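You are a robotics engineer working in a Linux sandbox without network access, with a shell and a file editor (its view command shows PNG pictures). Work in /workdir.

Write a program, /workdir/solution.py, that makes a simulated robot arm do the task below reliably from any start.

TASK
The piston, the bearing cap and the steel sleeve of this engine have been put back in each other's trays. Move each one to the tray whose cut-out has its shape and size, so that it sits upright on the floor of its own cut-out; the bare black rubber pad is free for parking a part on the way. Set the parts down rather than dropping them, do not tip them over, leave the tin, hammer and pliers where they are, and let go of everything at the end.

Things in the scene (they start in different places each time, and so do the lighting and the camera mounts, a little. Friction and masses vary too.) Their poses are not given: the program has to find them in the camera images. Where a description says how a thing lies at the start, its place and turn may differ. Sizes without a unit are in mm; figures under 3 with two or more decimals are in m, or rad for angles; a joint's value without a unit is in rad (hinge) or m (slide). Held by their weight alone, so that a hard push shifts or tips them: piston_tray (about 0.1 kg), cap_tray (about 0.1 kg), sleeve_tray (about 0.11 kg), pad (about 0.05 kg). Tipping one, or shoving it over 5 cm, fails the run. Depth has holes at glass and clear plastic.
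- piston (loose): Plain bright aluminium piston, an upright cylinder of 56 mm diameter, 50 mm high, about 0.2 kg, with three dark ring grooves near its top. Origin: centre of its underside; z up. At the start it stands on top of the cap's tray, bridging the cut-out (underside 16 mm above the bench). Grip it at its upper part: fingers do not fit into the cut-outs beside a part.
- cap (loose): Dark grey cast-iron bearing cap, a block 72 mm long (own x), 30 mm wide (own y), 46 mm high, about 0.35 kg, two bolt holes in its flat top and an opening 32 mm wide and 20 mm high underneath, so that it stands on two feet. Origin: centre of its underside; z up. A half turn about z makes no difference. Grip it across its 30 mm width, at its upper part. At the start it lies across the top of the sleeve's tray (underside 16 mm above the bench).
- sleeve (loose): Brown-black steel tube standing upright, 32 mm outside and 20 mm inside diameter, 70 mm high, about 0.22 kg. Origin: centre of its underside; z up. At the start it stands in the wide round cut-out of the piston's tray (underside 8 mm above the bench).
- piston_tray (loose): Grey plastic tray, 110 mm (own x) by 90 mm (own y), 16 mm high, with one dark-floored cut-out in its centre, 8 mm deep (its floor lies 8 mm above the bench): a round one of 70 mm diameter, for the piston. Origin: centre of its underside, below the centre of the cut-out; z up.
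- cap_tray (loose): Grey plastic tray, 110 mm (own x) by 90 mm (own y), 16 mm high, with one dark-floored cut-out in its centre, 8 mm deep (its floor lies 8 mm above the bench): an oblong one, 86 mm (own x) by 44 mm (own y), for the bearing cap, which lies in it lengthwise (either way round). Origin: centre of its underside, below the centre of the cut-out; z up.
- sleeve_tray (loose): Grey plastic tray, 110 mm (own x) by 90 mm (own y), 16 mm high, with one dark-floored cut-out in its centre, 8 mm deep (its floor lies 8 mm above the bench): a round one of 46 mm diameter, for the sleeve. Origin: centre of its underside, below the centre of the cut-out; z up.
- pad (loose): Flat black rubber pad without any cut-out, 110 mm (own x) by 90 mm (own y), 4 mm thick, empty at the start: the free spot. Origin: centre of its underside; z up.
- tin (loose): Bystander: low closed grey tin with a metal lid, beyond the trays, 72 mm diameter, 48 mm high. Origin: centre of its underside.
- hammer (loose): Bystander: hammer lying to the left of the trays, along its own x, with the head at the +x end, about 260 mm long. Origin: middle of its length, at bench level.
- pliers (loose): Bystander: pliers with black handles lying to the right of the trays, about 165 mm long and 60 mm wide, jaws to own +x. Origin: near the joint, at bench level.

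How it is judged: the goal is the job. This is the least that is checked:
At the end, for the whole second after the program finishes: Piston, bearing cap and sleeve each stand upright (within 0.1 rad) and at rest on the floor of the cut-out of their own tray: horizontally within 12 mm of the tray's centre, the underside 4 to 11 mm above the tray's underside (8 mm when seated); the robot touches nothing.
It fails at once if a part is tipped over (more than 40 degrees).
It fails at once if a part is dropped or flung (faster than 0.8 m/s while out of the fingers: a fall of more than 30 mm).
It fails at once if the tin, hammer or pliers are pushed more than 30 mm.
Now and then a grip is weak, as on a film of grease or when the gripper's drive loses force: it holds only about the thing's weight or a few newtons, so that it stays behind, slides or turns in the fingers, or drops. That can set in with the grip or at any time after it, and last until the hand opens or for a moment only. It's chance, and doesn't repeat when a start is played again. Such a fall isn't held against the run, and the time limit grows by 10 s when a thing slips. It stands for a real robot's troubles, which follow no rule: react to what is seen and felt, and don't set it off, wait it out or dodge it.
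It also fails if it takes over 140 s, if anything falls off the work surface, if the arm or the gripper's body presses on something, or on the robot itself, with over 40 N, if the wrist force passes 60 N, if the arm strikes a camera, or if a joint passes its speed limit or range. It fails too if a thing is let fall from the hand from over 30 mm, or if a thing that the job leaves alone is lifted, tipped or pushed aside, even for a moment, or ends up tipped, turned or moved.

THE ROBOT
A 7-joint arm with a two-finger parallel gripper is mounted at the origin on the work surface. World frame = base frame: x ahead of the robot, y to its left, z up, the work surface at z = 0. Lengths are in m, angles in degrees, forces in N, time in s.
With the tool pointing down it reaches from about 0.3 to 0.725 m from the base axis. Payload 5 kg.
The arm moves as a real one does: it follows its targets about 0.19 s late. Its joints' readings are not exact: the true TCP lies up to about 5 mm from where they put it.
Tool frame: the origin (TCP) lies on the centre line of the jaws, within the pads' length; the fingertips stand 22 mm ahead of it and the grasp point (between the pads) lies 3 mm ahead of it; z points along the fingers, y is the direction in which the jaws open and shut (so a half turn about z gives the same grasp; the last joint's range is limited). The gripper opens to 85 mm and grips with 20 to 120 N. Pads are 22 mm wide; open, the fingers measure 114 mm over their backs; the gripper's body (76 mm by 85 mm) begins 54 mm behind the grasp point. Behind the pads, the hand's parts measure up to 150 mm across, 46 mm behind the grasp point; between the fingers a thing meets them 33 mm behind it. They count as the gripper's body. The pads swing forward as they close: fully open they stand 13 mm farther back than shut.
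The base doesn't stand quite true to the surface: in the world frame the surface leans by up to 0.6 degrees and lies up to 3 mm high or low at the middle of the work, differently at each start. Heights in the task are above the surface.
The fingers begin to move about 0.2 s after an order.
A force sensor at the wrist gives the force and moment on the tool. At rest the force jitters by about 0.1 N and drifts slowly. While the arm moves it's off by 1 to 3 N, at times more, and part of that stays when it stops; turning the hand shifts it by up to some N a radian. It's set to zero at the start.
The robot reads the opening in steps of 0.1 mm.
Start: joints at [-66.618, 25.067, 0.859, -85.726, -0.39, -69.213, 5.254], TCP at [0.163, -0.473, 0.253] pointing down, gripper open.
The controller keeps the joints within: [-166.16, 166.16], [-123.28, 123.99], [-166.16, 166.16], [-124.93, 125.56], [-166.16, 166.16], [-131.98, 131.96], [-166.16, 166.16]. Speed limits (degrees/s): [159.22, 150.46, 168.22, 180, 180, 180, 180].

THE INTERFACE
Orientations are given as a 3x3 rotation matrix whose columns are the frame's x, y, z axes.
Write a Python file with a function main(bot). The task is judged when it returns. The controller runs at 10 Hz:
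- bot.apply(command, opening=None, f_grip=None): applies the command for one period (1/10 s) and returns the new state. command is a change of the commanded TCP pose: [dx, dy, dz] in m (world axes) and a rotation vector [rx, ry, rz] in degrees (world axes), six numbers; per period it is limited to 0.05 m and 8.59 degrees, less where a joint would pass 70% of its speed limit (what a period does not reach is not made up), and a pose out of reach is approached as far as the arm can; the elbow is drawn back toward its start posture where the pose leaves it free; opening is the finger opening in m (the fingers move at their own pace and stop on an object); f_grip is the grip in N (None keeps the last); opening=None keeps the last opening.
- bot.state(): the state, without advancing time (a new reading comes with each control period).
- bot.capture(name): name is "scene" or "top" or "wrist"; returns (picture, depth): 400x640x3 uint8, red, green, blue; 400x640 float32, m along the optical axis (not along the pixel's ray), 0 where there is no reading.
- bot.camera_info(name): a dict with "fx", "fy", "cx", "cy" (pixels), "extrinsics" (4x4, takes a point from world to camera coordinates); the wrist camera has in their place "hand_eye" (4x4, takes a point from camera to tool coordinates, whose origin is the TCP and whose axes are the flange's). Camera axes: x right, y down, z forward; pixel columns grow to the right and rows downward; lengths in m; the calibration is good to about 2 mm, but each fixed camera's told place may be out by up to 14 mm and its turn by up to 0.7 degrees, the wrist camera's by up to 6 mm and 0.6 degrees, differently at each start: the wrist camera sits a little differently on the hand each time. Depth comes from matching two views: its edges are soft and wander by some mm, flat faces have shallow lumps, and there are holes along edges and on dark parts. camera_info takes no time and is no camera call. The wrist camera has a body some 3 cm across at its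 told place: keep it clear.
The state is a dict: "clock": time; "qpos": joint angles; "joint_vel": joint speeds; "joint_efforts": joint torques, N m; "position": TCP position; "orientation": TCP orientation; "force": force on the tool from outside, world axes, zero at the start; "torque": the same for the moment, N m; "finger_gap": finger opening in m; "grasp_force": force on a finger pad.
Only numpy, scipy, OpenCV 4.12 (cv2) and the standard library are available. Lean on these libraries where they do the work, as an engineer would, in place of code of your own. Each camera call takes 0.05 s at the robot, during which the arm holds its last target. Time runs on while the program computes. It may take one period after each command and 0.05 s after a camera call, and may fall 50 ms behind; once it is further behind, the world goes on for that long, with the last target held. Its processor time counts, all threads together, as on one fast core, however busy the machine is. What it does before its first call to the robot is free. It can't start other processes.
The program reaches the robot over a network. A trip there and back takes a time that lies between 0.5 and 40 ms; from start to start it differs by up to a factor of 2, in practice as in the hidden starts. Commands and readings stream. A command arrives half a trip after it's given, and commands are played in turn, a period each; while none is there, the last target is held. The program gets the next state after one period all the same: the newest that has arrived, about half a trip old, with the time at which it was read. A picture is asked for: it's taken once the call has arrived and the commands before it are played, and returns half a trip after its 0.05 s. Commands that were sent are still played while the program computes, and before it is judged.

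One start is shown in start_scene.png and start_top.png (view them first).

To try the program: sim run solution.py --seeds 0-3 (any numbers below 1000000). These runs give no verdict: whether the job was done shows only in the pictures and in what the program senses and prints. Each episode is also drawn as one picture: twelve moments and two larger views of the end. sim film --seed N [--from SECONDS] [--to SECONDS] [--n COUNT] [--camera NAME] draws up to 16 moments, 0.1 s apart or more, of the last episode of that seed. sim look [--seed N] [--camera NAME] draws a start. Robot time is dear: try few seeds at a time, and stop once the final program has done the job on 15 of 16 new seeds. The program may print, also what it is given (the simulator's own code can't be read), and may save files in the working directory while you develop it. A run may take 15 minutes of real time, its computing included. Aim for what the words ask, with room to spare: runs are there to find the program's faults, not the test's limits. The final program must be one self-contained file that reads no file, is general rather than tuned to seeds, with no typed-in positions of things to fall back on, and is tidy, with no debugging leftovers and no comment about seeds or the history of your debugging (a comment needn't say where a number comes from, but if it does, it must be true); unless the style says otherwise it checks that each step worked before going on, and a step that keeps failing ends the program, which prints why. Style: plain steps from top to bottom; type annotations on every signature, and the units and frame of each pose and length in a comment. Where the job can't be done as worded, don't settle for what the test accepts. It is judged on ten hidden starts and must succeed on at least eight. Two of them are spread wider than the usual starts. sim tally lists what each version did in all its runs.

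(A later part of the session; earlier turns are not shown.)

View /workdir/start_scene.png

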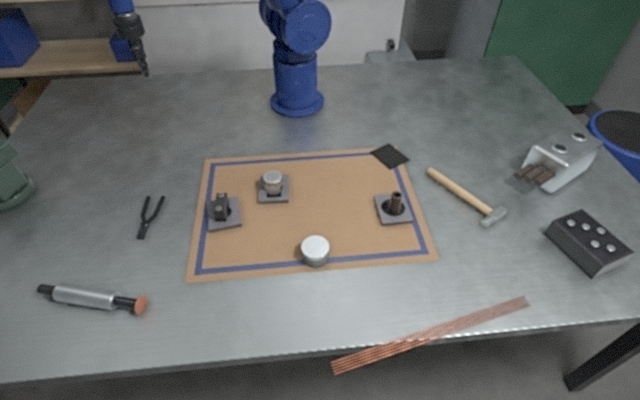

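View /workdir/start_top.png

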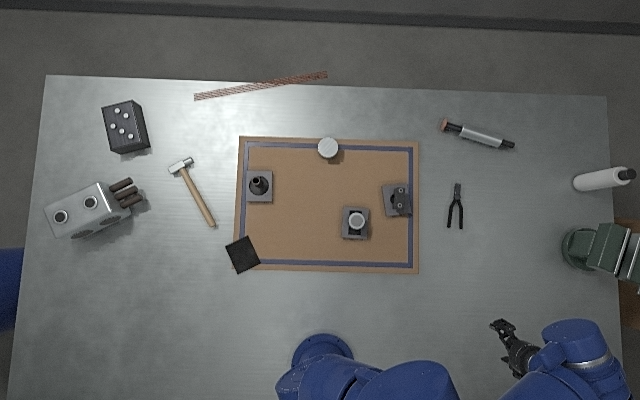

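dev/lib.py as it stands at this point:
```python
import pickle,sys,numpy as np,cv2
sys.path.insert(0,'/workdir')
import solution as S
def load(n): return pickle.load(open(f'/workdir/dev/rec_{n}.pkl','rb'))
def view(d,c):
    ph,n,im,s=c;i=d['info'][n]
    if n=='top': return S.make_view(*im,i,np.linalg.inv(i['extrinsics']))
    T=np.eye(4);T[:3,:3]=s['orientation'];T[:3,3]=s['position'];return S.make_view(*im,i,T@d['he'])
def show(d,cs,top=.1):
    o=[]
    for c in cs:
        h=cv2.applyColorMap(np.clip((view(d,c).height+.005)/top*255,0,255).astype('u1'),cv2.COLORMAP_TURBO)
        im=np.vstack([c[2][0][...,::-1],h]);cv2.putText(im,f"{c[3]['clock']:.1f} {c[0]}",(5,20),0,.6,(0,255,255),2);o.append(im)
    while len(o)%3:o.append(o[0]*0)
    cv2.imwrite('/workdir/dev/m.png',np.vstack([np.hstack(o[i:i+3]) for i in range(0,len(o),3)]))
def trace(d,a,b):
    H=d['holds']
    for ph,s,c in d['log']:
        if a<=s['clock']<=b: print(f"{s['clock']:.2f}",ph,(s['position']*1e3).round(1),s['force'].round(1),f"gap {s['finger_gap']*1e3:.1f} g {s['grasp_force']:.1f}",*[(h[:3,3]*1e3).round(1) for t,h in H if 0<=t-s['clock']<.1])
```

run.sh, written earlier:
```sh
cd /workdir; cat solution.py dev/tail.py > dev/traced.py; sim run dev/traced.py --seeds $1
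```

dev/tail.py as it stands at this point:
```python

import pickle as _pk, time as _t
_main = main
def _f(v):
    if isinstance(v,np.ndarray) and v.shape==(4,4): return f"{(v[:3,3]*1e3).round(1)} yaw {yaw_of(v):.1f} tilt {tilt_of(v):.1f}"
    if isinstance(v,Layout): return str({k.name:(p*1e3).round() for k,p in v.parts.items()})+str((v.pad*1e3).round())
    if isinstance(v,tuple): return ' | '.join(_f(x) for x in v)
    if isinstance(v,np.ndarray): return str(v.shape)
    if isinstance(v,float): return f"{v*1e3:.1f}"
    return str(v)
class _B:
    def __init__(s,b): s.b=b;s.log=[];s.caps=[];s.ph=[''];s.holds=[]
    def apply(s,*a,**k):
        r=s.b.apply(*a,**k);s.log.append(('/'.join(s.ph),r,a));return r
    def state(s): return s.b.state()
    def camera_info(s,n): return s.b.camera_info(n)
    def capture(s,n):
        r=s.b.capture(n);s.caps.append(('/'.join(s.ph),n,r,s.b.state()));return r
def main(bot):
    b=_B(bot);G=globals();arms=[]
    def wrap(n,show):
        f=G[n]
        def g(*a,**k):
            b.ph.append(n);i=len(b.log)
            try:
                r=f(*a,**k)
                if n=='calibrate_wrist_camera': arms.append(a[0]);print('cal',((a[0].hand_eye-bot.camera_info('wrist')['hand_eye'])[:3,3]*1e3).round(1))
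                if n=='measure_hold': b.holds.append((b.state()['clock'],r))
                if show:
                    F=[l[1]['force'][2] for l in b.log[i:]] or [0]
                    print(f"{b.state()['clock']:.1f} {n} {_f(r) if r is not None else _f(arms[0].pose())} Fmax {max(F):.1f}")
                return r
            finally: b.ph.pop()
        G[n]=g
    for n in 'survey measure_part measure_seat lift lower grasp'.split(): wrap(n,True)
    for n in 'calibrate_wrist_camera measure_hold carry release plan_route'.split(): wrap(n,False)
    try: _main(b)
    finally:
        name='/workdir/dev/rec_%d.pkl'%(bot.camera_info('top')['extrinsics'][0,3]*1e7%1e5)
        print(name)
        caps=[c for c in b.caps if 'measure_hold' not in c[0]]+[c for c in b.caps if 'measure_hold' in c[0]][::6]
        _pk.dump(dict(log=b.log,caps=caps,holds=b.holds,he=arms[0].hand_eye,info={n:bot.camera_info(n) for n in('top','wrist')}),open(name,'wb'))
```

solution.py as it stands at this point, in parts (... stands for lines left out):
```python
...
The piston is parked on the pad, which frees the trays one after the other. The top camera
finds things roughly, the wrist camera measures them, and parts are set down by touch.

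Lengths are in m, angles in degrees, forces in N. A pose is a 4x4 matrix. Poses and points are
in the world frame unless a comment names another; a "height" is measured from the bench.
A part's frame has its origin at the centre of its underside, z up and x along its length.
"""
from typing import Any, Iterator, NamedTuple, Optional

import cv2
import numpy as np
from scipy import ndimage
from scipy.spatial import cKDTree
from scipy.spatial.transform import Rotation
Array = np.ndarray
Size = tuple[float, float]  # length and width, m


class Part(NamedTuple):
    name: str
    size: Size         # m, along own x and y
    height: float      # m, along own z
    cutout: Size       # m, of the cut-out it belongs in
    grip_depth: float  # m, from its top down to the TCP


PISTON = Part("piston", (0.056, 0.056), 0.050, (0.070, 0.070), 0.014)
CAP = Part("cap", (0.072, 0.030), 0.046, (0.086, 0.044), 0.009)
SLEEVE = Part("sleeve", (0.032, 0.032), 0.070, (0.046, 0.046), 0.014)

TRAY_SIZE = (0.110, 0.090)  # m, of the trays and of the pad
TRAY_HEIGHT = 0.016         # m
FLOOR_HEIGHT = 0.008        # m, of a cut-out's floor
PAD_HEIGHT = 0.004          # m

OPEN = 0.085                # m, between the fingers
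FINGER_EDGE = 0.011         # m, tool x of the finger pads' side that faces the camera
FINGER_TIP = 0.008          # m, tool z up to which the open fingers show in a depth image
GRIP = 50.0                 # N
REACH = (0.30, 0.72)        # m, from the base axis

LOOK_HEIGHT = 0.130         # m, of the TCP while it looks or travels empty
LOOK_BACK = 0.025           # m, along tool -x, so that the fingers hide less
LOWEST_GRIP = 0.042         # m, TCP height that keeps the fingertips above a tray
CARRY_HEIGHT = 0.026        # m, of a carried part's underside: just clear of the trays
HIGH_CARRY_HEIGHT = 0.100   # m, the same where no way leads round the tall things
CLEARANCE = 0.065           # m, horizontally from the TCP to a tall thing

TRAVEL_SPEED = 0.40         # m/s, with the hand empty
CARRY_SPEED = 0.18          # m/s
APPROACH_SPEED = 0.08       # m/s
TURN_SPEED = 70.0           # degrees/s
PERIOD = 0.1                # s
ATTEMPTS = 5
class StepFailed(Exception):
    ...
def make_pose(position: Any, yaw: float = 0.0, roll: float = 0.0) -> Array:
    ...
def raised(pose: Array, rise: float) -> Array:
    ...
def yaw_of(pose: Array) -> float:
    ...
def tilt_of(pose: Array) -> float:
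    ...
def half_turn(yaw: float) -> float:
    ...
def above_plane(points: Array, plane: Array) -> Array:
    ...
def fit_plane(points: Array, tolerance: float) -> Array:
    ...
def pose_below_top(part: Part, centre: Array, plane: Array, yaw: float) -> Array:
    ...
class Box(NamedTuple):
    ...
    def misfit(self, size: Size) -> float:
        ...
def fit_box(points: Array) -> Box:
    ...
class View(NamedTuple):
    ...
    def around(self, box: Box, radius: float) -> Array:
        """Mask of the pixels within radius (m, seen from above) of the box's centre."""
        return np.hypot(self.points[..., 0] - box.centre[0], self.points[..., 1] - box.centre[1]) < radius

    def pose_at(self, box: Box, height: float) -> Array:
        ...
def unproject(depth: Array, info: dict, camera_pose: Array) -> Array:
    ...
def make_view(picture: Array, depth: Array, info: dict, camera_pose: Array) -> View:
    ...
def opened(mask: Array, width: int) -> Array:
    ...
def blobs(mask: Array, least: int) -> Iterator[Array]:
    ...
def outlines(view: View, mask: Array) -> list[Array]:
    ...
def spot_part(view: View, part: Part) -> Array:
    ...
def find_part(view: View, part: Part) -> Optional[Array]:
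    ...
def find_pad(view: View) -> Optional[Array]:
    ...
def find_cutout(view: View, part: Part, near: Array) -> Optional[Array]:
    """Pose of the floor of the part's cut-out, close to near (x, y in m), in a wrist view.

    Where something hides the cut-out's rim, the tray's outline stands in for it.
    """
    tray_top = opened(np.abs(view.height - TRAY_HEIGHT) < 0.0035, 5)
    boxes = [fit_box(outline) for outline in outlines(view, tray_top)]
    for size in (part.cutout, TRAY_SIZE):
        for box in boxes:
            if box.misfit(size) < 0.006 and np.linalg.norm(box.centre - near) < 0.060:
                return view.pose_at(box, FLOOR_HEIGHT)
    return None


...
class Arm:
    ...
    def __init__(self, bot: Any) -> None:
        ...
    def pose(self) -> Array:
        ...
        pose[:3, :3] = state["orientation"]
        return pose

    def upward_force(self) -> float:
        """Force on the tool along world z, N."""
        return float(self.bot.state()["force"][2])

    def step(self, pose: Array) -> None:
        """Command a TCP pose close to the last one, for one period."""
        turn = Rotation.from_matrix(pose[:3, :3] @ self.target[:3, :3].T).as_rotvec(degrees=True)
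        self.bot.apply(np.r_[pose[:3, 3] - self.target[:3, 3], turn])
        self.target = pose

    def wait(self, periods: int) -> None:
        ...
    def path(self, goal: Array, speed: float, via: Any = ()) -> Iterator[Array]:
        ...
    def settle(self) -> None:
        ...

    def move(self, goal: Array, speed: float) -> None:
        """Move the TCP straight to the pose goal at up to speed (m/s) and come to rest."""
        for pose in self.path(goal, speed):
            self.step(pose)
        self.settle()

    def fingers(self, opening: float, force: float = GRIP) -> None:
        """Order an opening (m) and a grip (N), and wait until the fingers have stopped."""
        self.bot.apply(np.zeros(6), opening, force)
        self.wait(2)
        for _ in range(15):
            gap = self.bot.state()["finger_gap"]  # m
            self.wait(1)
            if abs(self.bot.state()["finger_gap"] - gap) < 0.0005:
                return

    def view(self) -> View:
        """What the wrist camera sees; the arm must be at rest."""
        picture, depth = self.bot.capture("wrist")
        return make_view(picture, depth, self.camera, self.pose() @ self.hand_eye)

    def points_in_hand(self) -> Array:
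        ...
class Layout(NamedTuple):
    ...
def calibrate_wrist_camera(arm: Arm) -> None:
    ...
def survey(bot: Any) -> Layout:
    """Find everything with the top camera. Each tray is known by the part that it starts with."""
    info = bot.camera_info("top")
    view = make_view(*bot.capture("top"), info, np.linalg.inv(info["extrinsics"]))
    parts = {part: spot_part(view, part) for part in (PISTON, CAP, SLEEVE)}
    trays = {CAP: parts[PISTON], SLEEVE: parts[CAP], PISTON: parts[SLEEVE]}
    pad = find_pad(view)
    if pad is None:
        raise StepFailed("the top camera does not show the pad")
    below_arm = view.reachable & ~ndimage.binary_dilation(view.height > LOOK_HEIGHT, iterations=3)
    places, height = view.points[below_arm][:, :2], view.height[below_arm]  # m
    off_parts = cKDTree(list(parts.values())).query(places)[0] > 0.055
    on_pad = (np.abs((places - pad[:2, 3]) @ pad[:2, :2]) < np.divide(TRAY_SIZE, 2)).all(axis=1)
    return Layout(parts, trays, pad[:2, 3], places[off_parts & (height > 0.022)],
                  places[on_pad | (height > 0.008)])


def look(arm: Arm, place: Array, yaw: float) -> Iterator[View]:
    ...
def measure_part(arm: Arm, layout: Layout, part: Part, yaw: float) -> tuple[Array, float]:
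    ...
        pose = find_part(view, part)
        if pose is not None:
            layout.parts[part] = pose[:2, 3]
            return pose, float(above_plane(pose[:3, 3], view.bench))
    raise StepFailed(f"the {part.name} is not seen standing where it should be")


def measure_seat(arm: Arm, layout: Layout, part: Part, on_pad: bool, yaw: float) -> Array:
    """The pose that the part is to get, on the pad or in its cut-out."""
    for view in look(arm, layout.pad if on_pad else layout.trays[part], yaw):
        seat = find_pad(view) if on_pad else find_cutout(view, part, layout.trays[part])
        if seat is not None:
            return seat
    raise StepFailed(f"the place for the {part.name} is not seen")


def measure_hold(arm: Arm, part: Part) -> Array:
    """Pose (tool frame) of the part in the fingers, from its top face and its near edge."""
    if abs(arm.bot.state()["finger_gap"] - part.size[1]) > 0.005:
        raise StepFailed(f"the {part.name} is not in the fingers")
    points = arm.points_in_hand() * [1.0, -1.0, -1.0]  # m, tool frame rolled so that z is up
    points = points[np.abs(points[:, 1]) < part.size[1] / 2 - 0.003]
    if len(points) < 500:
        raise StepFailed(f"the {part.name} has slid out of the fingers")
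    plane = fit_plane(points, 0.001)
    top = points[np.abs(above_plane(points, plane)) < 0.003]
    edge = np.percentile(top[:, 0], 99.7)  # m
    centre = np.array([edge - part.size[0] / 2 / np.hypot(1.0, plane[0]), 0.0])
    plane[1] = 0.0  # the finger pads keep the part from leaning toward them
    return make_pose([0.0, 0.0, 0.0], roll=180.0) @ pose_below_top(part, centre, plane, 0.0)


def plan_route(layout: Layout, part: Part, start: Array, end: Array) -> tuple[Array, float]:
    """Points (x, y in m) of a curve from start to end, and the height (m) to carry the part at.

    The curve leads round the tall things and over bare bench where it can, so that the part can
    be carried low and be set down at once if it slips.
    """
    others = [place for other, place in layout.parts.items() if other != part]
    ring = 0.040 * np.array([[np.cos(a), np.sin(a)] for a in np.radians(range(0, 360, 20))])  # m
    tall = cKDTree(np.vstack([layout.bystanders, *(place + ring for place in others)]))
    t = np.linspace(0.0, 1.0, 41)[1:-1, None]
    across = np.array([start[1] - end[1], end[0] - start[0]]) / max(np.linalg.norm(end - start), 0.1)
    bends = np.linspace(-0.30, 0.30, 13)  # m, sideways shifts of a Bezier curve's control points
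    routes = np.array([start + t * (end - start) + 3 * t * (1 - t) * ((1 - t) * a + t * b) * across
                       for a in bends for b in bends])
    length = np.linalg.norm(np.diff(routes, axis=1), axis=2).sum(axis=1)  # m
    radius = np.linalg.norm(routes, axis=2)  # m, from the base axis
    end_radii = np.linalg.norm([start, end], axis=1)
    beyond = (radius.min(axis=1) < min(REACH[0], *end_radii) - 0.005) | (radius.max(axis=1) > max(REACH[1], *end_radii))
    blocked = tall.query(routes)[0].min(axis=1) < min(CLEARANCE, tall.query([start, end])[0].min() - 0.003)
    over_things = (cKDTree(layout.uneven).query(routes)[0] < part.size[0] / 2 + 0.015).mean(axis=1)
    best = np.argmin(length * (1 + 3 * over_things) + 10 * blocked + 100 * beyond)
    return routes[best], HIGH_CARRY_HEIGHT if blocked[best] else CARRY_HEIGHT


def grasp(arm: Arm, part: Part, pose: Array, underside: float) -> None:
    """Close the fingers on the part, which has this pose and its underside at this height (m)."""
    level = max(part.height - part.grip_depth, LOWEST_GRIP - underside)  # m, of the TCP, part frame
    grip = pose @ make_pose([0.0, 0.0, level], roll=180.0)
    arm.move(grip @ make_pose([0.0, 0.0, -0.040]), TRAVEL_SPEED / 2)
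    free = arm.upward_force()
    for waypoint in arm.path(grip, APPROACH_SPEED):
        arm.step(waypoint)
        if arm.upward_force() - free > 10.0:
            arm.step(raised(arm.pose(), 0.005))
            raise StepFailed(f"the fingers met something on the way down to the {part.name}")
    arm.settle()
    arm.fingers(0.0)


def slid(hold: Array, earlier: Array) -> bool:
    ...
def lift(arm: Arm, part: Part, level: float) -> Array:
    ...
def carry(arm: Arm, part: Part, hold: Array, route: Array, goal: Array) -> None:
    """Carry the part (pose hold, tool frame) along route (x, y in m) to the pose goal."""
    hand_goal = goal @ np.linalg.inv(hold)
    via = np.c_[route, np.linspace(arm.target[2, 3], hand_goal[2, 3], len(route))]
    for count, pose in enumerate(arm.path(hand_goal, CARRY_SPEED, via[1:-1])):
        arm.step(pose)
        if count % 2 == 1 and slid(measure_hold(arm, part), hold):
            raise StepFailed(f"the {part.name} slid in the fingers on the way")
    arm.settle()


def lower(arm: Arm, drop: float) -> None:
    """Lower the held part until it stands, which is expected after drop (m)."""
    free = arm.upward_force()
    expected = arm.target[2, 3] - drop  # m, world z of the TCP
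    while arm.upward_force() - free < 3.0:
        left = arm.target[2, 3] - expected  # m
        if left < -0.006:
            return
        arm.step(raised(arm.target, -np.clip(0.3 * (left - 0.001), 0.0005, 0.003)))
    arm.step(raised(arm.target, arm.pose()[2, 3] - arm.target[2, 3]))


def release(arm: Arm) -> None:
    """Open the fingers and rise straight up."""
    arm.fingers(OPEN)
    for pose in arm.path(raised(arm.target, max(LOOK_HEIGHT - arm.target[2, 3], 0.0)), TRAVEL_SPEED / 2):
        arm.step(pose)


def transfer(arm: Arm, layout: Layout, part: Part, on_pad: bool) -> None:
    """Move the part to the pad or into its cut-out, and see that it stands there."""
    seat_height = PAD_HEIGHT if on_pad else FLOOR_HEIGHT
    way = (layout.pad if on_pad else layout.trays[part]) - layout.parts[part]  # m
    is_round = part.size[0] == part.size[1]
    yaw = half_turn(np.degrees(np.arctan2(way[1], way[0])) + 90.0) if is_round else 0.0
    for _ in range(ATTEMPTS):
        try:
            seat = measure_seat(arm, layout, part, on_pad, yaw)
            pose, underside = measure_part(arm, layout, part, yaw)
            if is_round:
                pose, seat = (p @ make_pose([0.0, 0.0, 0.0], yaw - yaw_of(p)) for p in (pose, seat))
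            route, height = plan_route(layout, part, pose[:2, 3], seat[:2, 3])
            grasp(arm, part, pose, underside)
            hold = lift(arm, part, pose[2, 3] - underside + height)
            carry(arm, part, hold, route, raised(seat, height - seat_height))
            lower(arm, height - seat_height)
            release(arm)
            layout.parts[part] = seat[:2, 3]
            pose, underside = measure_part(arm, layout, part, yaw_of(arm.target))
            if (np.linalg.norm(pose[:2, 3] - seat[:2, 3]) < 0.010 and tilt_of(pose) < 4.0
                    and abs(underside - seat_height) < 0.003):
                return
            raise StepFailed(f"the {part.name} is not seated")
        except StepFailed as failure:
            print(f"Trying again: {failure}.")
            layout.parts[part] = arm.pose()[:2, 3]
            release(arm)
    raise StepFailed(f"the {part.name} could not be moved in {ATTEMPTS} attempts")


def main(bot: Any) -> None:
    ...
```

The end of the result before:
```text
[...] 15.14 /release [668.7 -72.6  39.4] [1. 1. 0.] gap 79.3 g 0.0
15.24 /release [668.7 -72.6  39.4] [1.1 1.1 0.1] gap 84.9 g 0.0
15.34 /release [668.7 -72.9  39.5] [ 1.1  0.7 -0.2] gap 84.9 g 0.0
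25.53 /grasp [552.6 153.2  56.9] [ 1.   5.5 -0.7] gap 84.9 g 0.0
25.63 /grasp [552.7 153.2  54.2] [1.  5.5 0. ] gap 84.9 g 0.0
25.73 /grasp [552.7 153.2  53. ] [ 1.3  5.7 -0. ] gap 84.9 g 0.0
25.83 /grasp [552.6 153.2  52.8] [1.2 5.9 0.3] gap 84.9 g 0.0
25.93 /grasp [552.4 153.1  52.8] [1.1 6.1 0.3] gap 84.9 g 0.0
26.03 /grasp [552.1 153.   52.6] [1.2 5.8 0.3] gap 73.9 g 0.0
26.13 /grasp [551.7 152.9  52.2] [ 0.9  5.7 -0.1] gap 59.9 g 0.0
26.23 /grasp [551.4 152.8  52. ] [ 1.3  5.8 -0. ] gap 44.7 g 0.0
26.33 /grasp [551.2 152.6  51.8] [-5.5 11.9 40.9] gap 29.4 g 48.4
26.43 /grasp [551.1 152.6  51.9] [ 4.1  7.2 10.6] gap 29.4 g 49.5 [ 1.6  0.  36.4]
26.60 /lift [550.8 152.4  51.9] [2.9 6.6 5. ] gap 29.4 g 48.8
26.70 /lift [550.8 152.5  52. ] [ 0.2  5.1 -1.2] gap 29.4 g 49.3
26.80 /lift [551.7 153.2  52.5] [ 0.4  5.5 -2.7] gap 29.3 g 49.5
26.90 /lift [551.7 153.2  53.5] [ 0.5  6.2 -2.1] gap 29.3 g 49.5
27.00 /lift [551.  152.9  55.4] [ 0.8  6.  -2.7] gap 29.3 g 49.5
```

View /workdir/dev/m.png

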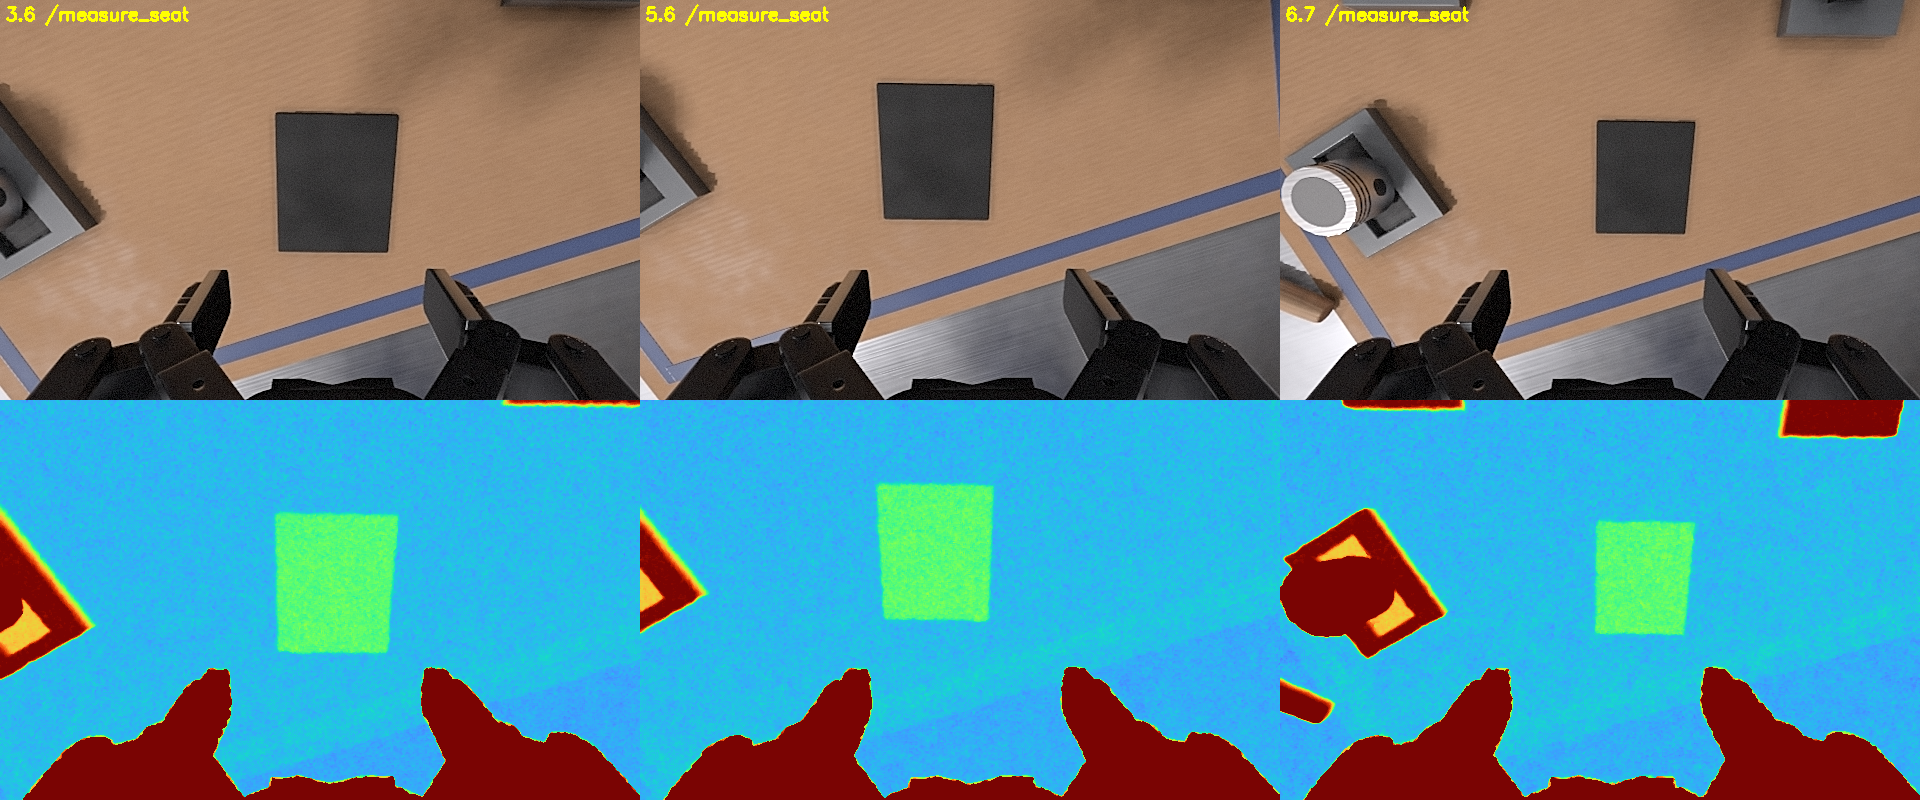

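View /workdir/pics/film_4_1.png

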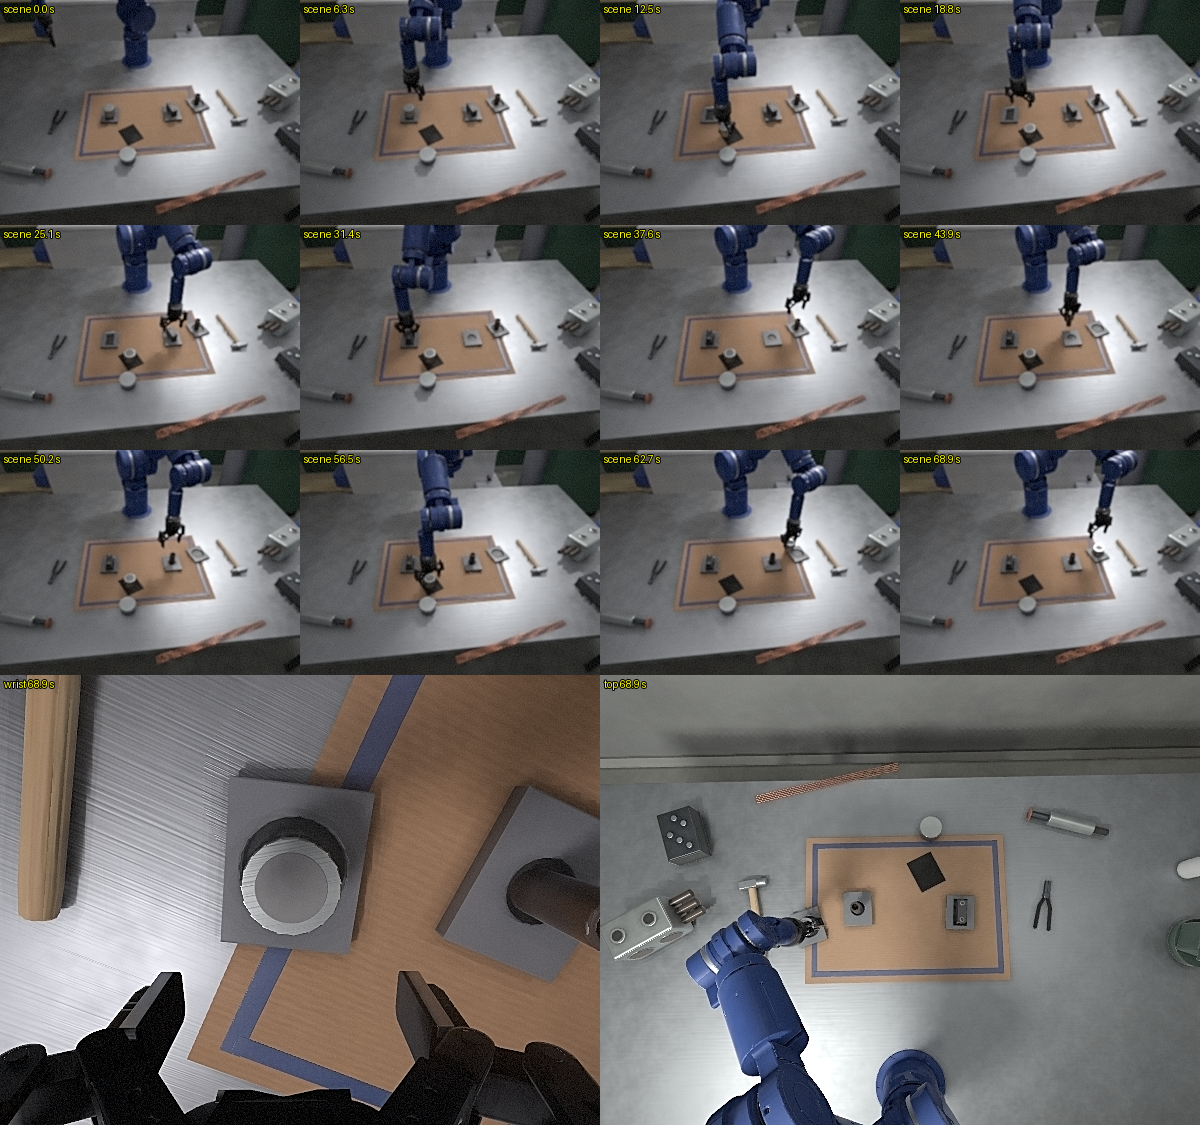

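```bash
cd /workdir/dev; python3 - <<'E'
from lib import *
d=load(27473)
for c in d['caps'][2:4]:
    v=view(d,c);flat=v.reachable&(abs(v.height)<.011);br=cv2.medianBlur(v.brightness,3)
    print(S.find_pad(v))
    for o in S.outlines(v,S.opened(flat&(br<87),5)):
        b=S.fit_box(o);print(b,cv2.contourArea(o[:,:2].copy()),flat[v.around(b,.04)].mean())
E
```

```text
None
Box(centre=array([ 0.19151936, -0.23086678]), size=(0.04484638977050781, 0.02094861602783203), yaw=26.84868049621582) 0.0004544015482587094 0.9737065309584394
Box(centre=array([0.50896915, 0.21132367]), size=(0.04262006378173828, 0.026159212112426757), yaw=-74.44358158111572) 0.000731350152972654 0.4292364990689013
Box(centre=array([ 0.45803607, -0.02550848]), size=(0.1093507080078125, 0.08932582092285156), yaw=-20.41766357421875) 0.009479141705775589 0.43844077649745666
Box(centre=array([0.54549341, 0.16616476]), size=(0.10520475769042968, 0.008222747802734375), yaw=9.1420316696167) 0.0005137805270984952 0.6292428198433421
Box(centre=array([ 0.52043481, -0.20918581]), size=(0.08861370849609375, 0.007625816345214843), yaw=67.63286590576172) 0.0003000245320405881 0.9445682451253482
None
Box(centre=array([ 0.15268262, -0.25998172]), size=(0.09133626556396485, 0.03264670562744141), yaw=-4.620475769042969) 0.0016751946965093412 0.989149057681325
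Box(centre=array([0.50798102, 0.19915556]), size=(0.03412696075439453, 0.019046411514282227), yaw=-34.81010437011719) 0.00035817139076343985 0.5125523012552301
Box(centre=array([0.53297449, 0.16545796]), size=(0.08071623992919921, 0.007910316944122314), yaw=8.763684272766113) 0.0002829128895358579 0.7269030372347185
Box(centre=array([ 0.45780914, -0.02497098]), size=(0.1091226577758789, 0.08911587524414062), yaw=-20.483741760253906) 0.009455575707374422 0.47060230875052333
```

```bash
cd /workdir; python3 - <<'E'
s=open('solution.py').read()
def rep(a,b):
    global s
    assert s.count(a)==1,a
    s=s.replace(a,b)
rep('''        """Mask of the pixels within radius (m, seen from above) of the box's centre."""
        return np.hypot(self.points[..., 0] - box.centre[0], self.points[..., 1] - box.centre[1]) < radius
''','''        """Mask of the pixels below the hand within radius (m, horizontally) of the box's centre."""
        distance = np.hypot(self.points[..., 0] - box.centre[0], self.points[..., 1] - box.centre[1])  # m
        return (distance < radius) & (self.height < TALLEST)
''')
rep('''PAD_HEIGHT = 0.004          # m
''','''PAD_HEIGHT = 0.004          # m
TALLEST = 0.100             # m, a height that nothing among the trays reaches
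''')
rep('''HIGH_CARRY_HEIGHT = 0.100   # m, the same where no way leads round the tall things
''','')
rep('HIGH_CARRY_HEIGHT if','TALLEST if')
rep('GRIP = 50.0 ','GRIP = 30.0 ')
rep('CARRY_HEIGHT = 0.026 ','CARRY_HEIGHT = 0.027 ')
rep('''    for size in (part.cutout, TRAY_SIZE):
        for box in boxes:
            if box.misfit(size) < 0.006 and''','''    for size, tolerance in ((part.cutout, 0.004), (TRAY_SIZE, 0.006)):  # m
        for box in boxes:
            if box.misfit(size) < tolerance and''')
rep('''    def fingers(self, opening: float, force: float = GRIP) -> None:
        """Order an opening (m) and a grip (N), and wait until the fingers have stopped."""
        self.bot.apply(np.zeros(6), opening, force)
        self.wait(2)
        for _ in range(15):
            gap = self.bot.state()["finger_gap"]  # m
            self.wait(1)
            if abs(self.bot.state()["finger_gap"] - gap) < 0.0005:
                return
''','''    def halt(self) -> None:
        """Stop where the arm is, short of the target that runs ahead of it."""
        for pose in self.path(self.pose(), TRAVEL_SPEED):
            self.step(pose)
        self.settle()

    def fingers(self, *openings: float) -> None:
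        """Order the openings (m), one per period, and wait until the fingers have stopped."""
        for opening in openings:
            self.bot.apply(np.zeros(6), opening, GRIP)
        self.wait(2)
        for _ in range(15):
            gap = self.gap()  # m
            self.wait(1)
            if abs(self.gap() - gap) < 0.0005:
                return
''')
rep('''    def step(self''','''    def gap(self) -> float:
        """Opening of the fingers, m."""
        return float(self.bot.state()["finger_gap"])

    def grips(self, part: Part) -> bool:
        """Whether the fingers stand as far apart as the part is wide."""
        return abs(self.gap() - part.size[1]) < 0.005

    def step(self''')
rep('''abs(arm.bot.state()["finger_gap"] - part.size[1]) > 0.005''','not arm.grips(part)')
rep('''    over_things = (cKDTree(layout.uneven).query(routes)[0] < part.size[0] / 2 + 0.015).mean(axis=1)
    best = np.argmin(length * (1 + 3 * over_things)''','''    between = layout.uneven[cKDTree([start, end]).query(layout.uneven)[0] > 0.090]
    over_things = (cKDTree(between).query(routes)[0] < part.size[0] / 2 + 0.015).mean(axis=1)
    best = np.argmin(length * (1 + 2 * over_things)''')
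rep("t = np.linspace(0.0, 1.0, 41)[1:-1, None]","t = np.linspace(0.0, 1.0, 61)[:, None]")
rep("> max(REACH[1], *end_radii))","> max(REACH[1], *end_radii) + 0.001)")
rep('''    arm.fingers(0.0)
''','''    closing = part.size[1] + np.array([9, 9, 9, 9, 6, 4, 2, 0, -2, -4]) / 1000  # m, gentle at the end
    arm.fingers(*closing, 0.0)
''')
rep('''        if count % 2 == 1 and slid(''','''        if (count % 2 == 1 or not arm.grips(part)) and slid(''')
rep('''def measure_seat(arm: Arm, layout: Layout, part: Part, on_pad: bool, yaw: float) -> Array:
    """The pose that the part is to get, on the pad or in its cut-out."""
    for view in look(arm, layout.pad if on_pad else layout.trays[part], yaw):
        seat = find_pad(view) if on_pad else find_cutout(view, part, layout.trays[part])
        if seat is not None:
            return seat
    raise StepFailed(f"the place for the {part.name} is not seen")
''','''def measure_pad(arm: Arm, layout: Layout) -> Array:
    """Pose of the pad's top. The whole layout is shifted to agree with the wrist camera."""
    for view in look(arm, layout.pad, hand_yaw(PISTON, layout.pad - layout.parts[PISTON])):
        pad = find_pad(view)
        if pad is not None:
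            shift = pad[:2, 3] - layout.pad  # m
            for places in (*layout.parts.values(), *layout.trays.values(),
                           layout.pad, layout.bystanders, layout.uneven):
                places += shift
            return pad
    raise StepFailed("the wrist camera does not show the pad")


def measure_cutout(arm: Arm, layout: Layout, part: Part, yaw: float) -> Array:
    """Pose of the floor of the part's own cut-out, seen with the hand at yaw."""
    for view in look(arm, layout.trays[part], yaw):
        cutout = find_cutout(view, part, layout.trays[part])
        if cutout is not None:
            layout.trays[part] = cutout[:2, 3]
            return cutout
    raise StepFailed(f"the wrist camera does not show the {part.name}'s tray")
''')
rep("trays = {CAP: parts[PISTON], SLEEVE: parts[CAP], PISTON: parts[SLEEVE]}","trays = {CAP: parts[PISTON].copy(), SLEEVE: parts[CAP].copy(), PISTON: parts[SLEEVE].copy()}")
rep('''def look(''','''def hand_yaw(part: Part, way: Array) -> float:
    """Yaw of the hand for a part that is to travel by way (x, y in m).

    A round part gets one finger ahead of it and one behind, which keeps it from toppling if it
    slips. The cap is only looked at with this yaw: its own sets the grip.
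    """
    return half_turn(np.degrees(np.arctan2(way[1], way[0])) + 90.0) if part.is_round else 0.0


def look(''')
rep('''down to the TCP
''','''down to the TCP

    @property
    def is_round(self) -> bool:
        return self.size[0] == self.size[1]
''')
s=s[:s.index('def transfer(')]+'''def rescue(arm: Arm, layout: Layout, part: Part, route: Array, ends: tuple[Array, Array], bench: float) -> None:
    """After a slip: stop, and if the part is still held, stand it on the nearest level spot.

    Level spots are the two poses ends and the points of route (x, y in m) over bare bench,
    which lies at bench (m, world z).
    """
    arm.halt()
    bare = route[cKDTree(layout.uneven).query(route)[0] > part.size[0] / 2 + 0.012]
    spots = [*ends, *(make_pose([*place, bench], yaw_of(arm.target)) for place in bare)]
    distances = [np.linalg.norm(spot[:2, 3] - arm.target[:2, 3]) for spot in spots]  # m
    spot = spots[np.argmin(distances)]
    with suppress(StepFailed):  # a grip that gives way again cannot take the part any farther
        if min(distances) > 0.006:
            level = max(bench + CARRY_HEIGHT, (arm.target @ measure_hold(arm, part))[2, 3])  # m, world z
            hold = lift(arm, part, level)
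            carry(arm, part, hold, route[:0], raised(spot, level - spot[2, 3]))
    with suppress(StepFailed):  # a part that has left the fingers needs no lowering
        arm.halt()
        lower(arm, part, spot[2, 3])


def move_part(arm: Arm, layout: Layout, part: Part, pose: Array, underside: float, seat: Array) -> None:
    """One try at taking the part from pose, with its underside at that height (m), to the pose seat."""
    bench = pose[2, 3] - underside  # m, world z
    route, height = plan_route(layout, part, pose[:2, 3], seat[:2, 3])
    try:
        grasp(arm, part, pose, underside)
        hold = lift(arm, part, bench + height)
        carry(arm, part, hold, route, raised(seat, height - FLOOR_HEIGHT))
        lower(arm, part, seat[2, 3])
    except StepFailed as failure:
        print(f"Trying again: {failure}.")
        rescue(arm, layout, part, route, (pose, seat), bench)
    layout.parts[part] = arm.target[:2, 3]
    release(arm)


def transfer(arm: Arm, layout: Layout, part: Part, pad: Optional[Array] = None) -> None:
    """Move the part into its own cut-out, or to the pose pad, until it is seen to stand there."""
    yaw = hand_yaw(part, (layout.trays[part] if pad is None else pad[:2, 3]) - layout.parts[part])
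    seat_height = FLOOR_HEIGHT if pad is None else PAD_HEIGHT
    for tries in range(ATTEMPTS + 1):
        seat = measure_cutout(arm, layout, part, yaw) if pad is None else pad
        pose, underside = measure_part(arm, layout, part, yaw)
        off_centre = np.linalg.norm(pose[:2, 3] - seat[:2, 3])  # m
        if off_centre < 0.009 and abs(underside - seat_height) < 0.0025 and tilt_of(pose) < 4.0:
            return
        if part.is_round:
            pose, seat = (p @ make_pose([0.0, 0.0, 0.0], yaw - yaw_of(p)) for p in (pose, seat))
        if tries < ATTEMPTS:
            move_part(arm, layout, part, pose, underside, seat)
    raise StepFailed(f"the {part.name} is not in its place after {ATTEMPTS} tries")


def main(bot: Any) -> None:
    arm = Arm(bot)
    try:
        calibrate_wrist_camera(arm)
        layout = survey(bot)
        pad = measure_pad(arm, layout)
        transfer(arm, layout, PISTON, pad)
        transfer(arm, layout, CAP)
        transfer(arm, layout, SLEEVE)
        transfer(arm, layout, PISTON)
    except StepFailed as failure:
        print(f"Stopped: {failure}.")
        return
    print("Done: each part was seen seated in its own tray.")
'''
rep('''def lower(arm: Arm, drop: float) -> None:
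    """Lower the held part until it stands, which is expected after drop (m)."""
    free = arm.upward_force()
    expected = arm.target[2, 3] - drop  # m, world z of the TCP
''','''def lower(arm: Arm, part: Part, level: float) -> None:
    """Lower the held part until it stands, as expected with its underside at level (m, world z)."""
    expected = arm.target[2, 3] + level - (arm.target @ measure_hold(arm, part))[2, 3]  # m, world z of the TCP
    free = arm.upward_force()
''')
rep("0.0005, 0.003)","0.0005, 0.002)")
rep("from typing","from contextlib import suppress\nfrom typing")
open('solution.py','w').write(s)
E
sed -i "s/measure_seat lift/measure_pad measure_cutout rescue lift/" dev/tail.py; rm dev/rec_*; sh dev/run.sh 0;sh dev/run.sh 2-4
```

```text
seed 0: ran (72.28 s, 0.16 s of it while the program computed)
  peaks (forces smoothed over 0.04 s; joint_speed as a share of its limit): {'wrist_N': 35.06, 'joint_speed': 0.47}
  printed:
    cal [ 3.6 -3.1  2.4]
    0.2 survey {'piston': array([555., 222.]), 'cap': array([ 589., -225.]), 'sleeve': array([718.,  96.])}[469. -21.] Fmax 0.0
    3.6 measure_pad [458.  -25.4   6.8] yaw -20.7 tilt 0.0 Fmax 1.2
    5.1 measure_part [543.  213.9  19.9] yaw 70.7 tilt 0.0 | 15.6 Fmax 1.8
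    8.6 grasp [543.2 213.7  56.4] yaw -19.7 tilt 0.1 Fmax 1.0
    9.5 lift [-0.   0.  36.6] yaw 0.0 tilt 0.0 Fmax 4.6
    14.2 lower [456.8 -25.9  43.1] yaw -19.7 tilt 0.0 Fmax 28.5
    17.2 measure_part [456.4 -24.7   6.1] yaw -15.0 tilt 0.0 | 3.5 Fmax 0.7
    18.7 measure_cutout [540.1 213.5  12.2] yaw 9.0 tilt 0.0 Fmax 1.2
    20.6 measure_part [ 579.4 -227.3   17.2] yaw -15.4 tilt 0.0 | 15.6 Fmax 1.5
    24.2 grasp [ 579.3 -227.8   53.8] yaw -15.5 tilt 0.0 Fmax 27.2
    25.1 lift [ 0.8  0.  36.7] yaw 0.0 tilt 0.0 Fmax 34.2
    31.3 lower [539.3 213.   48.3] yaw 9.0 tilt 0.1 Fmax 15.8
    33.8 measure_cutout [539.4 213.4  11.8] yaw 8.8 tilt 0.0 Fmax 0.9
    34.2 measure_part [539.2 214.   11.8] yaw 9.4 tilt 0.0 | 7.5 Fmax 0.5
    37.3 measure_cutout [ 574.2 -230.1   10.2] yaw -62.7 tilt 0.0 Fmax 2.9
    39.5 measure_part [706.7  90.5  10.5] yaw -20.7 tilt 0.0 | 7.1 Fmax 2.1
    43.2 grasp [707.   88.5  67.3] yaw -22.1 tilt 0.2 Fmax 12.7
    44.3 lift [-1.   0.  56.8] yaw 0.0 tilt 0.0 Fmax 8.4
    49.9 lower [ 575.2 -230.8   65.5] yaw -22.0 tilt 0.1 Fmax 14.9
    53.3 measure_cutout [ 573.4 -229.4    9.1] yaw -20.0 tilt 0.0 Fmax 1.2
    53.7 measure_part [ 574.1 -229.8    8.5] yaw -23.9 tilt 0.0 | 7.2 Fmax 0.2
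    56.6 measure_cutout [711.4  91.4  11.5] yaw -1.7 tilt 0.0 Fmax 1.8
    58.3 measure_part [456.9 -25.5   6.3] yaw -30.1 tilt 0.0 | 3.6 Fmax 1.7
    61.9 grasp [456.4 -25.2  44.6] yaw -65.3 tilt 0.1 Fmax 23.8
    62.9 lift [ 0.6  0.  38.1] yaw 0.0 tilt 0.0 Fmax 23.9
    68.0 lower [711.3  91.5  49.2] yaw -65.3 tilt 0.1 Fmax 10.4
    70.5 measure_cutout [710.8  92.3  11.4] yaw -19.6 tilt 0.0 Fmax 2.0
    70.9 measure_part [712.3  90.3  10.8] yaw -54.8 tilt 0.0 | 7.5 Fmax 0.2
    Done: each part was seen seated in its own tray.
    /workdir/dev/rec_27473.pkl
seed 0 drawn, picture: /workdir/pics/film_5_0.png
1 run
seed 2: ran (70.12 s, 0.33 s of it while the program computed)
  peaks (forces smoothed over 0.04 s; joint_speed as a share of its limit): {'wrist_N': 30.24, 'joint_speed': 0.48}
  printed:
    cal [ 4.8 -1.8  0.6]
    0.2 survey {'piston': array([ 510., -163.]), 'cap': array([681., -86.]), 'sleeve': array([656., 219.])}[482.  59.] Fmax 0.0
    3.8 measure_pad [467.2  52.8   3.1] yaw -29.0 tilt 0.0 Fmax 3.4
    6.0 measure_part [ 495.6 -167.8   13.1] yaw 9.2 tilt 0.0 | 15.5 Fmax 1.9
    9.5 grasp [ 495.9 -168.2   49.8] yaw 7.1 tilt 0.1 Fmax 0.9
    10.4 lift [ 0.5  0.  36.2] yaw 0.0 tilt 0.0 Fmax 3.5
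    14.7 lower [466.8  52.6  38.8] yaw 7.2 tilt 0.1 Fmax 3.9
    17.9 measure_part [467.9  52.3   2.4] yaw -0.0 tilt 0.0 | 3.5 Fmax 1.3
    19.6 measure_cutout [ 490.5 -167.4    5.5] yaw -18.9 tilt 0.0 Fmax 1.8
    21.1 measure_part [662.2 -90.6  13.8] yaw -28.4 tilt 0.0 | 15.4 Fmax 1.0
    26.2 grasp [662.2 -91.1  49.9] yaw -28.4 tilt 0.1 Fmax 26.1
    27.0 lift [ 0.9  0.  35.9] yaw 0.0 tilt 0.0 Fmax 29.4
    31.2 lower [ 488.3 -167.2   41.1] yaw -18.9 tilt 0.1 Fmax 24.9
    35.0 measure_cutout [ 490.1 -167.5    5.6] yaw -18.6 tilt 0.0 Fmax 0.7
    35.4 measure_part [ 489.  -167.6    5.1] yaw -18.4 tilt 0.0 | 7.6 Fmax 0.0
    36.8 measure_cutout [662.5 -93.3   6.6] yaw -76.8 tilt 0.0 Fmax 1.5
    38.4 measure_part [642.3 211.2   7.4] yaw -89.9 tilt 0.0 | 7.3 Fmax 1.9
    42.2 grasp [642.3 210.6  64. ] yaw 4.8 tilt 0.1 Fmax 11.3
    43.7 lift [ 0.4  0.  56.3] yaw 0.0 tilt 0.0 Fmax 9.5
    48.8 lower [662.2 -94.8  61.9] yaw 4.7 tilt 0.1 Fmax 9.8
    52.0 measure_cutout [661.8 -93.4   6.4] yaw -14.9 tilt 0.0 Fmax 0.8
    52.4 measure_part [662.1 -95.    5.2] yaw 5.5 tilt 0.0 | 7.1 Fmax 0.3
    55.2 measure_cutout [645.5 217.1   8.4] yaw 9.2 tilt 0.0 Fmax 2.8
    56.8 measure_part [467.1  52.    2.5] yaw 27.6 tilt 0.0 | 3.5 Fmax 2.0
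    60.8 grasp [467.1  52.   41. ] yaw -47.1 tilt 0.0 Fmax 27.2
    61.8 lift [-0.2  0.  38.3] yaw 0.0 tilt 0.0 Fmax 27.2
    66.0 lower [646.  216.6  53.5] yaw -47.1 tilt 0.1 Fmax 6.2
    68.4 measure_cutout [645.1 217.6   8.4] yaw -17.1 tilt 0.0 Fmax 0.5
    68.8 measure_part [645.9 215.4   8. ] yaw 20.4 tilt 0.0 | 7.6 Fmax 0.1
    Done: each part was seen seated in its own tray.
    /workdir/dev/rec_97731.pkl
seed 3: ran (85.4 s, 0.37 s of it while the program computed)
  peaks (forces smoothed over 0.04 s; joint_speed as a share of its limit): {'wrist_N': 34.16, 'joint_speed': 0.49}
  printed:
    cal [-0.1 -1.4  3.7]
    0.2 survey {'piston': array([ 460., -304.]), 'cap': array([ 705., -153.]), 'sleeve': array([583., 242.])}[452. 110.] Fmax 0.0
    3.9 measure_pad [449.2 116.6   0.9] yaw 19.7 tilt 0.0 Fmax 2.6
    5.9 measure_part [ 454.3 -294.6   11.5] yaw -59.3 tilt 0.0 | 15.6 Fmax 1.0
    9.4 grasp [ 453.2 -294.5   47.6] yaw 1.1 tilt 0.0 Fmax 14.1
    10.3 lift [ 0.3  0.  36.3] yaw 0.0 tilt 0.0 Fmax 7.9
    16.2 lower [449.1 116.3  36.8] yaw 1.1 tilt 0.1 Fmax 22.0
    18.8 measure_part [4.493e+02 1.170e+02 3.000e-01] yaw 33.2 tilt 0.0 | 3.5 Fmax 0.7
    20.8 measure_cutout [ 456.6 -294.2    3.6] yaw -14.1 tilt 0.0 Fmax 2.0
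    23.1 measure_part [ 699.5 -146.    14.7] yaw 7.5 tilt 0.0 | 15.4 Fmax 0.5
    26.7 grasp [ 699.6 -146.4   52.4] yaw 7.5 tilt 0.1 Fmax 9.6
    27.9 lift [ 0.1  0.  38.3] yaw 0.0 tilt 0.0 Fmax 9.5
    32.8 lower [ 456.6 -294.5   41.6] yaw -14.1 tilt 0.1 Fmax 16.1
    35.6 measure_cutout [ 456.4 -294.2    3.5] yaw -14.4 tilt 0.0 Fmax 0.8
    36.1 measure_part [ 456.2 -293.6    3.3] yaw -14.1 tilt 0.0 | 7.6 Fmax 0.2
    37.8 measure_cutout [ 699.7 -148.2    7. ] yaw -31.9 tilt 0.0 Fmax 1.5
    40.1 measure_part [580.6 244.7   5.5] yaw 17.0 tilt 0.0 | 7.2 Fmax 2.8
    43.8 grasp [580.  244.1  61.8] yaw 17.2 tilt 0.0 Fmax 9.2
    44.9 lift [ 0.7  0.  56.3] yaw 0.0 tilt 0.0 Fmax 6.5
    Trying again: the sleeve slid in the fingers on the way.
    50.7 lower [647.1  26.5  53.8] yaw 17.5 tilt 0.2 Fmax 14.6
    50.7 rescue [647.1  26.5  53.8] yaw 17.5 tilt 0.2 Fmax 14.6
    53.6 measure_cutout [ 699.4 -147.8    6.7] yaw -28.0 tilt 0.0 Fmax 2.2
    54.9 measure_part [647.4  27.3  -2.2] yaw 18.4 tilt 0.0 | -1.0 Fmax 1.0
    58.3 grasp [647.4  26.3  54.3] yaw 17.2 tilt 0.1 Fmax 23.3
    59.6 lift [ 0.4  0.  56.9] yaw 0.0 tilt 0.0 Fmax 23.3
    64.0 lower [ 699.4 -147.6   62.5] yaw 17.2 tilt 0.1 Fmax 7.7
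    67.4 measure_cutout [ 698.7 -148.2    6.6] yaw 0.2 tilt 0.0 Fmax 1.0
    67.8 measure_part [ 699.4 -146.6    5.5] yaw -15.2 tilt 0.0 | 7.0 Fmax 0.0
    70.8 measure_cutout [576.8 249.3   6.5] yaw -86.7 tilt 0.0 Fmax 2.3
    72.3 measure_part [4.497e+02 1.165e+02 2.000e-01] yaw -89.2 tilt 0.0 | 3.5 Fmax 1.5
    75.8 grasp [449.8 116.3  39.2] yaw -44.8 tilt 0.1 Fmax 33.8
    76.8 lift [-0.4  0.  38.9] yaw 0.0 tilt 0.0 Fmax 33.8
    81.2 lower [577.3 248.6  44.9] yaw -44.9 tilt 0.1 Fmax 10.8
    83.7 measure_cutout [576.4 249.6   6.5] yaw 3.1 tilt 0.0 Fmax 0.6
    84.0 measure_part [577.8 248.4   6. ] yaw -89.3 tilt 0.0 | 7.5 Fmax 0.0
    Done: each part was seen seated in its own tray.
    /workdir/dev/rec_24665.pkl
seed 4: ran (73.18 s, 0.34 s of it while the program computed)
  peaks (forces smoothed over 0.04 s; joint_speed as a share of its limit): {'wrist_N': 25.6, 'joint_speed': 0.38}
  printed:
    cal [-0.7 -1.2 -3. ]
    0.2 survey {'piston': array([ 437., -107.]), 'cap': array([ 581., -166.]), 'sleeve': array([448., 268.])}[598. 233.] Fmax 0.0
    4.3 measure_pad [602.5 227.9   5.6] yaw -15.9 tilt 0.0 Fmax 2.5
    7.2 measure_part [ 442.3 -111.3   18.4] yaw -12.7 tilt 0.0 | 15.5 Fmax 2.6
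    10.7 grasp [ 442.4 -111.7   54.8] yaw -25.3 tilt 0.1 Fmax 7.9
    11.5 lift [ 1.4  0.  35.8] yaw 0.0 tilt 0.0 Fmax 2.8
    17.2 lower [601.5 228.2  41.2] yaw -25.3 tilt 0.1 Fmax 13.5
    20.4 measure_part [603.3 228.    5.2] yaw -32.2 tilt 0.0 | 3.6 Fmax 0.8
    23.4 measure_cutout [ 440.3 -109.3   11. ] yaw -12.9 tilt 0.0 Fmax 1.5
    24.8 measure_part [ 585.7 -168.6   18.1] yaw -10.6 tilt 0.0 | 15.5 Fmax 0.8
    28.4 grasp [ 585.7 -169.1   54.9] yaw -10.6 tilt 0.0 Fmax 20.4
    29.3 lift [ 0.8  0.  36.8] yaw 0.0 tilt 0.0 Fmax 24.6
    33.2 lower [ 439.4 -109.5   47.8] yaw -12.9 tilt 0.1 Fmax 22.6
    36.7 measure_cutout [ 439.3 -109.    11. ] yaw -13.3 tilt 0.0 Fmax 0.4
    37.1 measure_part [ 439.1 -108.9   10.8] yaw -12.5 tilt 0.0 | 7.5 Fmax -0.0
    38.5 measure_cutout [ 585.1 -172.8   10.8] yaw -38.7 tilt 0.0 Fmax 2.1
    40.5 measure_part [453.7 261.8   9.7] yaw 33.8 tilt 0.0 | 7.3 Fmax 1.9
    44.5 grasp [452.8 260.8  65.8] yaw 16.9 tilt 0.0 Fmax 11.5
    45.4 lift [ 0.8  0.  55.8] yaw 0.0 tilt 0.0 Fmax 3.0
    51.8 lower [ 584.6 -173.3   65.8] yaw 16.9 tilt 0.1 Fmax 11.8
    55.2 measure_cutout [ 583.9 -172.9   10.2] yaw -1.1 tilt 0.0 Fmax 0.9
    55.5 measure_part [ 585.3 -172.6    9.4] yaw 15.3 tilt 0.0 | 7.2 Fmax -0.0
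    58.6 measure_cutout [447.6 258.   10.5] yaw 71.1 tilt 0.0 Fmax 1.1
    60.0 measure_part [603.  227.6   5.5] yaw 30.2 tilt 0.0 | 3.5 Fmax 0.4
    63.5 grasp [602.8 227.5  44.6] yaw 76.6 tilt 0.1 Fmax 4.4
    64.5 lift [ 0.8  0.  38.6] yaw 0.0 tilt 0.0 Fmax 3.5
    68.4 lower [447.4 256.8  48.9] yaw 76.6 tilt 0.1 Fmax 20.4
    71.4 measure_cutout [447.4 257.5  10.6] yaw -17.0 tilt 0.0 Fmax 0.4
    71.8 measure_part [447.1 257.8  10.2] yaw 71.3 tilt 0.0 | 7.7 Fmax 0.1
    Done: each part was seen seated in its own tray.
    /workdir/dev/rec_37169.pkl
seed 2 drawn, picture: /workdir/pics/film_8_2.png
seed 3 drawn, picture: /workdir/pics/film_8_3.png
seed 4 drawn, picture: /workdir/pics/film_8_4.png
3 run
```

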